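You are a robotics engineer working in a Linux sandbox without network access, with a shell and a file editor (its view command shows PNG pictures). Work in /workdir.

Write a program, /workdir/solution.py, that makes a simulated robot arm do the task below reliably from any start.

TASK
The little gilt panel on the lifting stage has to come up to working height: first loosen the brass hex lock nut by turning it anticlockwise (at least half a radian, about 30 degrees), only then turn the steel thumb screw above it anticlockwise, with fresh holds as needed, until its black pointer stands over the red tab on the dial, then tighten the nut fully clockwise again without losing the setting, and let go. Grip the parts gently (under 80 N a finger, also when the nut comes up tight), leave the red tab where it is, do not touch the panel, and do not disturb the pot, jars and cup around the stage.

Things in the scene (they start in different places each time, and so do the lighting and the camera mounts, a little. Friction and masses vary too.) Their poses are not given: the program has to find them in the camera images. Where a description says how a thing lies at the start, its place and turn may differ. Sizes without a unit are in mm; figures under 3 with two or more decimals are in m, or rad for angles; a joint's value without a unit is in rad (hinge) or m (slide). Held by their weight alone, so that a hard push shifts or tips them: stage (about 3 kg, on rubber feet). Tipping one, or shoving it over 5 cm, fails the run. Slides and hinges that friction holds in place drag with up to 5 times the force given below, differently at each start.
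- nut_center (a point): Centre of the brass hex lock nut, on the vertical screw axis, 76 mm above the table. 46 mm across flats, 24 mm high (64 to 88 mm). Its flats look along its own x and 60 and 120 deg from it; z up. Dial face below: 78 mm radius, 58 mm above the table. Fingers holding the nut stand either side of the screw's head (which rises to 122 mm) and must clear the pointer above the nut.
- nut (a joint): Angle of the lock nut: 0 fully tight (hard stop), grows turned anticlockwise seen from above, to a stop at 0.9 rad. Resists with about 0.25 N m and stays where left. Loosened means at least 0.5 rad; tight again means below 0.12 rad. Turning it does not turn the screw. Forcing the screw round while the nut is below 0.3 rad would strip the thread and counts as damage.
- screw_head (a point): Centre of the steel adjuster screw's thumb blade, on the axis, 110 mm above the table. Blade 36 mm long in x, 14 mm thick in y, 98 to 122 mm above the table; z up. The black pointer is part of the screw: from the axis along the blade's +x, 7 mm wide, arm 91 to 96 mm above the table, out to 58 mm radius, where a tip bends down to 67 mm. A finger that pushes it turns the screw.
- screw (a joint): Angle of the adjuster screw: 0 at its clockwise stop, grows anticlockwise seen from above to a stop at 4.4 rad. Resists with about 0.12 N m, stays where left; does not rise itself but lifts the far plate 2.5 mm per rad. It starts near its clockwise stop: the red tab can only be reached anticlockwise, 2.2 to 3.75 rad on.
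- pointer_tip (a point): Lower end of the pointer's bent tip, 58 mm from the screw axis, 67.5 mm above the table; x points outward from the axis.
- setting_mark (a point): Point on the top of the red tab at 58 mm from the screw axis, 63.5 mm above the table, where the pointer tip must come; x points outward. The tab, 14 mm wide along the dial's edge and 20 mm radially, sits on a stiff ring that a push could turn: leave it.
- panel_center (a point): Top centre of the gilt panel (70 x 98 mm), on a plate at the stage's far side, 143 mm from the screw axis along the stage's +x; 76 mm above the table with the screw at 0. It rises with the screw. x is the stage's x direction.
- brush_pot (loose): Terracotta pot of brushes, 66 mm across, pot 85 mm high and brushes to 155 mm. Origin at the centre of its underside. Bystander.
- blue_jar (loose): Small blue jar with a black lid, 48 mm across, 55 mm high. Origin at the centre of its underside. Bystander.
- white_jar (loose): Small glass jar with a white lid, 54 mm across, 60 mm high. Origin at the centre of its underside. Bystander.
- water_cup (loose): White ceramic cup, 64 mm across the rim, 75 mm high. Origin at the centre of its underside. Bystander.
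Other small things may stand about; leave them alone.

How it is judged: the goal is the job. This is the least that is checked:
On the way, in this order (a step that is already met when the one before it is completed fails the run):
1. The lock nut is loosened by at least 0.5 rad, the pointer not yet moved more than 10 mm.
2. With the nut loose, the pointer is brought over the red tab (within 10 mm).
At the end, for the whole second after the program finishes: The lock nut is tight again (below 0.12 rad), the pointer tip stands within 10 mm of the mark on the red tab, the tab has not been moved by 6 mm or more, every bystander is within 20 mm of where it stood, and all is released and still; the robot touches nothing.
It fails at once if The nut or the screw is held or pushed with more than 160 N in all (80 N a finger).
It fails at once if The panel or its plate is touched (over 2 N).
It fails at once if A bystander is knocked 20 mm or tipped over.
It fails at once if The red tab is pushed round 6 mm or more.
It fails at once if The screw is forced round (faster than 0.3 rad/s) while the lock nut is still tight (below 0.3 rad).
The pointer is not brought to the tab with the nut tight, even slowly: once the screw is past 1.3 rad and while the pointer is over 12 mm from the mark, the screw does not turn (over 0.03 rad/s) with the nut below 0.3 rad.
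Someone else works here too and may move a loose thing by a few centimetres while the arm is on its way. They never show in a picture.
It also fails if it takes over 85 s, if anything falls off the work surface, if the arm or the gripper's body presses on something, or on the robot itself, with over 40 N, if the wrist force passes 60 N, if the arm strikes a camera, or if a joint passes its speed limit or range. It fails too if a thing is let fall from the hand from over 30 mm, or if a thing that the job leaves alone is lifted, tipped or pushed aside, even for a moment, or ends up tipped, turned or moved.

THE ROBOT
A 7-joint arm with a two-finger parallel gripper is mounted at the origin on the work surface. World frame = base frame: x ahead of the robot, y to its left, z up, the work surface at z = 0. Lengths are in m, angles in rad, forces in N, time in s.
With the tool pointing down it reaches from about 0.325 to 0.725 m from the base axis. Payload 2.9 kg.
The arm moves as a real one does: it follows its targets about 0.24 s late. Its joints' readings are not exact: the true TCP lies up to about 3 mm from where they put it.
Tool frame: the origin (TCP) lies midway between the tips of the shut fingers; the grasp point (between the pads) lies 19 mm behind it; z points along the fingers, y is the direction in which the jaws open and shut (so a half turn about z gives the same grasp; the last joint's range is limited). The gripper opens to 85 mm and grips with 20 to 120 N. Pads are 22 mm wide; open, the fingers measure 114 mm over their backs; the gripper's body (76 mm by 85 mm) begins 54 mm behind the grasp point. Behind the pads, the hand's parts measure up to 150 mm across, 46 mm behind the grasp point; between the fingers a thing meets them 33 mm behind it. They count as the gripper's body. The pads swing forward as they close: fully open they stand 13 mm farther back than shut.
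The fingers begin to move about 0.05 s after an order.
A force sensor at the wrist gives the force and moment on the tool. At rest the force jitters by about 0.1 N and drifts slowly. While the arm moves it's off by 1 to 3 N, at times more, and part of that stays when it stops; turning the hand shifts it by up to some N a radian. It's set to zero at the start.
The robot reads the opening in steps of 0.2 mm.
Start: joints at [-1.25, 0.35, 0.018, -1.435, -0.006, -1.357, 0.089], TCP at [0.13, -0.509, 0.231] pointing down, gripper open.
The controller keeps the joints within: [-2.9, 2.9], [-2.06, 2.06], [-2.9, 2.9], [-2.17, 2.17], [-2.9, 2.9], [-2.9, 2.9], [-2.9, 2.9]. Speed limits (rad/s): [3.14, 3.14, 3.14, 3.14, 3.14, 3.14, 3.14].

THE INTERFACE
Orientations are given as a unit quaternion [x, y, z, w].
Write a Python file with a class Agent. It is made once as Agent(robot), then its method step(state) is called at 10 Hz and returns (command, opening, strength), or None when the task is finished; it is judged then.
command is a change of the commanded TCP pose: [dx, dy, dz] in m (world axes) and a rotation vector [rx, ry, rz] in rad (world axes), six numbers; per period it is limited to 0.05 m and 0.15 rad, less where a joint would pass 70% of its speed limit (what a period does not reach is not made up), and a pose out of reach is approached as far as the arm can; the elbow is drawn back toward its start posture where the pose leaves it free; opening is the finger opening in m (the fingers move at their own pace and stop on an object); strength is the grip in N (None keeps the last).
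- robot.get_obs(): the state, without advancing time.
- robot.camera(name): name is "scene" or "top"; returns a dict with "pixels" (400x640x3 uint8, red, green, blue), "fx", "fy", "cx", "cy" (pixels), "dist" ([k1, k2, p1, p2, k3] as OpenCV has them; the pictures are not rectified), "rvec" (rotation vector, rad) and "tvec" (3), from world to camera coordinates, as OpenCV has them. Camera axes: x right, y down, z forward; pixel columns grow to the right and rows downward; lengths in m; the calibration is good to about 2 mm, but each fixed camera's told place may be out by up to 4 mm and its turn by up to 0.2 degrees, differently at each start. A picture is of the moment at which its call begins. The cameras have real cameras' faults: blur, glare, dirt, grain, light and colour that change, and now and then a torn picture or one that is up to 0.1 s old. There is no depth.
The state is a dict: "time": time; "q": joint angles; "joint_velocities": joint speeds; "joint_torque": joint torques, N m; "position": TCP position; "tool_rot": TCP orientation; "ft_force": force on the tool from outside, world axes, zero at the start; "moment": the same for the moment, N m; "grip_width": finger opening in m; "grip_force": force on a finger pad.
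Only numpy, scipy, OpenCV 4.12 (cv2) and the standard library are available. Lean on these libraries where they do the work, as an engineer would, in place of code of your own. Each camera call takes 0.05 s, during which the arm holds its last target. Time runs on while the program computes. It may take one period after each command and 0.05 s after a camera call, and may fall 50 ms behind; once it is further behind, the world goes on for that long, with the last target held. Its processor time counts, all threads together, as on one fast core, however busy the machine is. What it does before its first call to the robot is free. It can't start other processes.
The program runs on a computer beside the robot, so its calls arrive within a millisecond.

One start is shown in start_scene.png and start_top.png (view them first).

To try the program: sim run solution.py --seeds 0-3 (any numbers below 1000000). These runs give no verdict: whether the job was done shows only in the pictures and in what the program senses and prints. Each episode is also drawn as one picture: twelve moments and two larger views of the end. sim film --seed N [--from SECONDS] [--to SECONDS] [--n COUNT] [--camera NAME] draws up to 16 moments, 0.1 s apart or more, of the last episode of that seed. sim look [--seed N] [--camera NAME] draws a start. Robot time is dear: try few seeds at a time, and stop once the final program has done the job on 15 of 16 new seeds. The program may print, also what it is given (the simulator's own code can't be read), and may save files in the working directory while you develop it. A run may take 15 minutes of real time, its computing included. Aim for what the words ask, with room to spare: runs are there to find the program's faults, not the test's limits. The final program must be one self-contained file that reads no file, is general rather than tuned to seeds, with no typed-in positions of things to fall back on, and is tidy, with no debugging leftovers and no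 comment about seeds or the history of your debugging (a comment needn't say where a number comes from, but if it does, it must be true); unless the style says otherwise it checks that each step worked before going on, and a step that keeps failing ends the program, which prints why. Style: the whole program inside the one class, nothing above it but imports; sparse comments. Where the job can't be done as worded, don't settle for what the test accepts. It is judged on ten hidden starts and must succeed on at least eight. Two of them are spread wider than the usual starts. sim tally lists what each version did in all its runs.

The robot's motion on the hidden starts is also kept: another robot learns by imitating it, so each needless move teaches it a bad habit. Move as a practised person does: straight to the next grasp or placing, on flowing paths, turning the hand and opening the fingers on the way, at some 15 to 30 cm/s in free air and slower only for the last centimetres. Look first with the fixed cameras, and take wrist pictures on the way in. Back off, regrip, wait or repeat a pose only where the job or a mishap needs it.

View /workdir/start_scene.png

View /workdir/start_top.png

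```bash
cd /workdir; ls -la; sim --help; sim run --help; sim look --help; sim film --help; nproc; python3 -V
```

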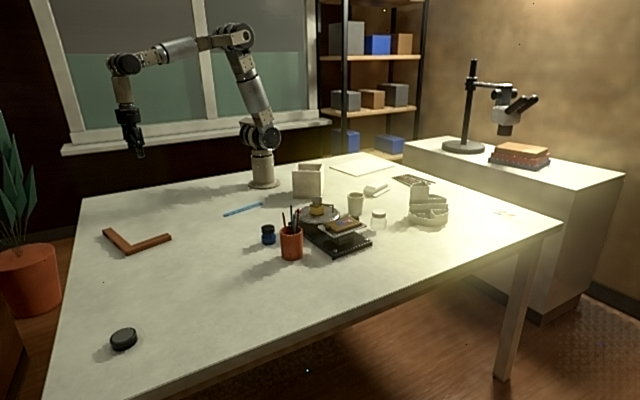

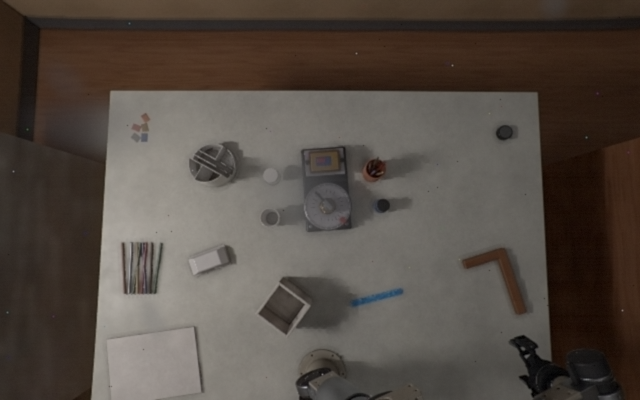

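```text
total 588
drwxr-xr-x  3 agent agent   4096 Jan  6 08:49 .
drwxr-xr-x 23 root  root    4096 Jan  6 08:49 ..
drwxr-xr-x  2 agent agent   4096 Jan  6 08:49 pics
-rw-r--r--  1 agent agent 336442 Jan  1  1970 start_scene.png
-rw-r--r--  1 agent agent 247460 Jan  1  1970 start_top.png
usage: sim [-h] {run,look,film,tally} ...

positional arguments:
  {run,look,film,tally}

options:
  -h, --help            show this help message and exit
usage: sim run [-h] [--seeds SEEDS] [--film] program

positional arguments:
  program

options:
  -h, --help     show this help message and exit
  --seeds SEEDS
  --film
usage: sim look [-h] [--seed SEED] [--camera CAMERA]

options:
  -h, --help       show this help message and exit
  --seed SEED
  --camera CAMERA
usage: sim film [-h] [--seed SEED] [--from START] [--to STOP] [--n N]
                [--camera CAMERA]

options:
  -h, --help       show this help message and exit
  --seed SEED
  --from START
  --to STOP
  --n N
  --camera CAMERA
4
Python 3.13.15
```

```bash
cd /workdir; mkdir -p data; cat > cap.py <<'E'
import numpy as np, pickle, time, os
class Agent:
    def __init__(s, robot):
        s.r=robot; s.n=0; s.fr=[]
    def step(s, st):
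        if s.n==0: print(st)
        s.n+=1
        for c in ("top","scene"):
            f=s.r.camera(c); f['name']=c; f['t']=s.r.get_obs()['time']; s.fr.append(f)
        if s.n>=6:
            k=len(os.listdir('/workdir/data'))
            pickle.dump(s.fr,open('/workdir/data/c%03d.pkl'%k,'wb'))
            print(k,[f['t'] for f in s.fr])
            for f in s.fr[:2]: print({a:b for a,b in f.items() if a!='pixels'})
            return None
        return np.zeros(6),0.085,None
E
time sim run cap.py --seeds 0-3; ls data pics
```

```text
seed 0: ran (2.4 s)
  peaks (forces smoothed over 0.04 s; joint_speed as a share of its limit): {'wrist_N': 0.03, 'joint_speed': 0.0}
  printed:
    {'time': 0.0, 'q': array([-1.25318061,  0.35469559,  0.02230031, -1.43476407, -0.00616009,
           -1.35559033,  0.09047644]), 'joint_velocities': array([-0.00339076, -0.00166093, -0.00305384,  0.00056167,  0.00111137,
            0.00563272,  0.00076265]), 'joint_torque': array([-1.04599294e-02, -2.34912644e+01, -1.15270738e+00,  1.72315876e+01,
           -2.07757962e+00, -4.08730397e-02,  1.01700220e-02]), 'position': array([ 0.13054978, -0.50928783,  0.22843752]), 'tool_rot': array([ 0.78956739, -0.61366095, -0.00095119, -0.00163815]), 'ft_force': array([0., 0., 0.]), 'moment': array([-0.00140651, -0.00090978, -0.00211562]), 'grip_force': 0.0, 'grip_width': 0.08537399999999999}
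    2 [0.05, 0.1, 0.25, 0.3, 0.45, 0.5, 0.65, 0.7, 0.85, 0.9, 1.05, 1.1]
    {'fx': 365.2888888888889, 'fy': 365.2888888888889, 'cx': 319.5, 'cy': 199.5, 'dist': array([-0.05,  0.06,  0.  ,  0.  ,  0.  ]), 'rvec': array([ 2.16765244, -2.1803061 ,  0.10584067]), 'tvec': array([-0.00385784,  0.55602186,  1.17892768]), 'name': 'top', 't': 0.05}
    {'fx': 354.7666666666667, 'fy': 354.7666666666667, 'cx': 319.5, 'cy': 199.5, 'dist': array([-0.05,  0.06,  0.  ,  0.  ,  0.  ]), 'rvec': array([ 1.77365664,  1.03647409, -0.66833662]), 'tvec': array([-0.27327054, -0.11266658,  1.63354969]), 'name': 'scene', 't': 0.1}
seed 1: ran (2.4 s)
  peaks (forces smoothed over 0.04 s; joint_speed as a share of its limit): {'wrist_N': 0.03, 'joint_speed': 0.0}
  printed:
    {'time': 0.0, 'q': array([-1.25317681,  0.35469907,  0.02229501, -1.43476785, -0.00615902,
           -1.35558028,  0.09046893]), 'joint_velocities': array([-0.00286354, -0.00032197,  0.00382485,  0.00368072,  0.00156394,
            0.002896  ,  0.00179558]), 'joint_torque': array([-8.97799328e-03, -2.34802374e+01, -1.14740629e+00,  1.72447141e+01,
           -2.06775690e+00, -3.66378946e-02,  9.99736868e-03]), 'position': array([ 0.13054995, -0.5092891 ,  0.22843439]), 'tool_rot': array([ 0.78956927, -0.61365853, -0.00095022, -0.00163711]), 'ft_force': array([0., 0., 0.]), 'moment': array([ 0.00208771, -0.00477659,  0.0014132 ]), 'grip_force': 0.0, 'grip_width': 0.08537399999999999}
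    3 [0.05, 0.1, 0.25, 0.3, 0.45, 0.5, 0.65, 0.7, 0.85, 0.9, 1.05, 1.1]
    {'fx': 365.2888888888889, 'fy': 365.2888888888889, 'cx': 319.5, 'cy': 199.5, 'dist': array([-0.05,  0.06,  0.  ,  0.  ,  0.  ]), 'rvec': array([ 2.14559728, -2.18948185,  0.11254595]), 'tvec': array([0.01653866, 0.5542321 , 1.19775586]), 'name': 'top', 't': 0.05}
    {'fx': 354.7666666666667, 'fy': 354.7666666666667, 'cx': 319.5, 'cy': 199.5, 'dist': array([-0.05,  0.06,  0.  ,  0.  ,  0.  ]), 'rvec': array([ 1.7530477 ,  1.00375113, -0.66333649]), 'tvec': array([-0.28973702, -0.09986932,  1.62829586]), 'name': 'scene', 't': 0.1}
seed 2: ran (2.4 s)
  peaks (forces smoothed over 0.04 s; joint_speed as a share of its limit): {'wrist_N': 0.03, 'joint_speed': 0.0}
  printed:
    {'time': 0.0, 'q': array([-1.25317169,  0.3546992 ,  0.02229746, -1.43476442, -0.00616315,
           -1.35557723,  0.09047146]), 'joint_velocities': array([ 0.00246217,  0.00111655,  0.00209277, -0.00206679,  0.00111887,
            0.00105635,  0.00068109]), 'joint_torque': array([-1.06588609e-02, -2.34903589e+01, -1.16388703e+00,  1.72314674e+01,
           -2.07455865e+00, -4.01246521e-02, -1.75743465e-03]), 'position': array([ 0.13055336, -0.50929093,  0.22843573]), 'tool_rot': array([ 0.78957103, -0.61365627, -0.00094841, -0.00163404]), 'ft_force': array([0., 0., 0.]), 'moment': array([ 0.00052578,  0.00274305, -0.00149397]), 'grip_force': 0.0, 'grip_width': 0.08537399999999999}
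    1 [0.05, 0.1, 0.25, 0.3, 0.45, 0.5, 0.65, 0.7, 0.85, 0.9, 1.05, 1.1]
    {'fx': 365.2888888888889, 'fy': 365.2888888888889, 'cx': 319.5, 'cy': 199.5, 'dist': array([-0.05,  0.06,  0.  ,  0.  ,  0.  ]), 'rvec': array([ 2.20057187, -2.16519165,  0.13610863]), 'tvec': array([-0.01595548,  0.5578219 ,  1.20300755]), 'name': 'top', 't': 0.05}
    {'fx': 354.7666666666667, 'fy': 354.7666666666667, 'cx': 319.5, 'cy': 199.5, 'dist': array([-0.05,  0.06,  0.  ,  0.  ,  0.  ]), 'rvec': array([ 1.77969018,  1.02858952, -0.70075894]), 'tvec': array([-0.25979639, -0.1162644 ,  1.64790822]), 'name': 'scene', 't': 0.1}
seed 3: ran (2.4 s)
  peaks (forces smoothed over 0.04 s; joint_speed as a share of its limit): {'wrist_N': 0.03, 'joint_speed': 0.0}
  printed:
    {'time': 0.0, 'q': array([-1.25317538,  0.35469852,  0.02229366, -1.43476485, -0.0061539 ,
           -1.35558228,  0.09047266]), 'joint_velocities': array([ 0.00058019,  0.00182813, -0.0007794 , -0.00122734, -0.00062789,
           -0.00203445,  0.00021092]), 'joint_torque': array([ 5.36430385e-04, -2.34856500e+01, -1.15812995e+00,  1.72213969e+01,
           -2.07484534e+00, -3.37242977e-02,  1.22987532e-02]), 'position': array([ 0.13055164, -0.50928896,  0.2284356 ]), 'tool_rot': array([ 0.78956783, -0.61366038, -0.00094836, -0.00163859]), 'ft_force': array([0., 0., 0.]), 'moment': array([-0.00138946, -0.00193161, -0.00295376]), 'grip_force': 0.0, 'grip_width': 0.08537399999999999}
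    0 [0.05, 0.1, 0.25, 0.3, 0.45, 0.5, 0.65, 0.7, 0.85, 0.9, 1.05, 1.1]
    {'fx': 365.2888888888889, 'fy': 365.2888888888889, 'cx': 319.5, 'cy': 199.5, 'dist': array([-0.05,  0.06,  0.  ,  0.  ,  0.  ]), 'rvec': array([ 2.20592125, -2.15580985,  0.0644224 ]), 'tvec': array([0.00860166, 0.53590076, 1.21899619]), 'name': 'top', 't': 0.05}
    {'fx': 354.7666666666667, 'fy': 354.7666666666667, 'cx': 319.5, 'cy': 199.5, 'dist': array([-0.05,  0.06,  0.  ,  0.  ,  0.  ]), 'rvec': array([ 1.77435844,  1.03185103, -0.68002818]), 'tvec': array([-0.26429883, -0.12330636,  1.65083241]), 'name': 'scene', 't': 0.1}
seed 0 drawn, picture: /workdir/pics/film_4_0.png
seed 1 drawn, picture: /workdir/pics/film_4_1.png
seed 2 drawn, picture: /workdir/pics/film_4_2.png
seed 3 drawn, picture: /workdir/pics/film_4_3.png
4 run
data:
c000.pkl
c001.pkl
c002.pkl
c003.pkl

pics:
film_4_0.png
film_4_1.png
film_4_2.png
film_4_3.png

real	0m8.308s
user	0m0.014s
sys	0m0.009s
```

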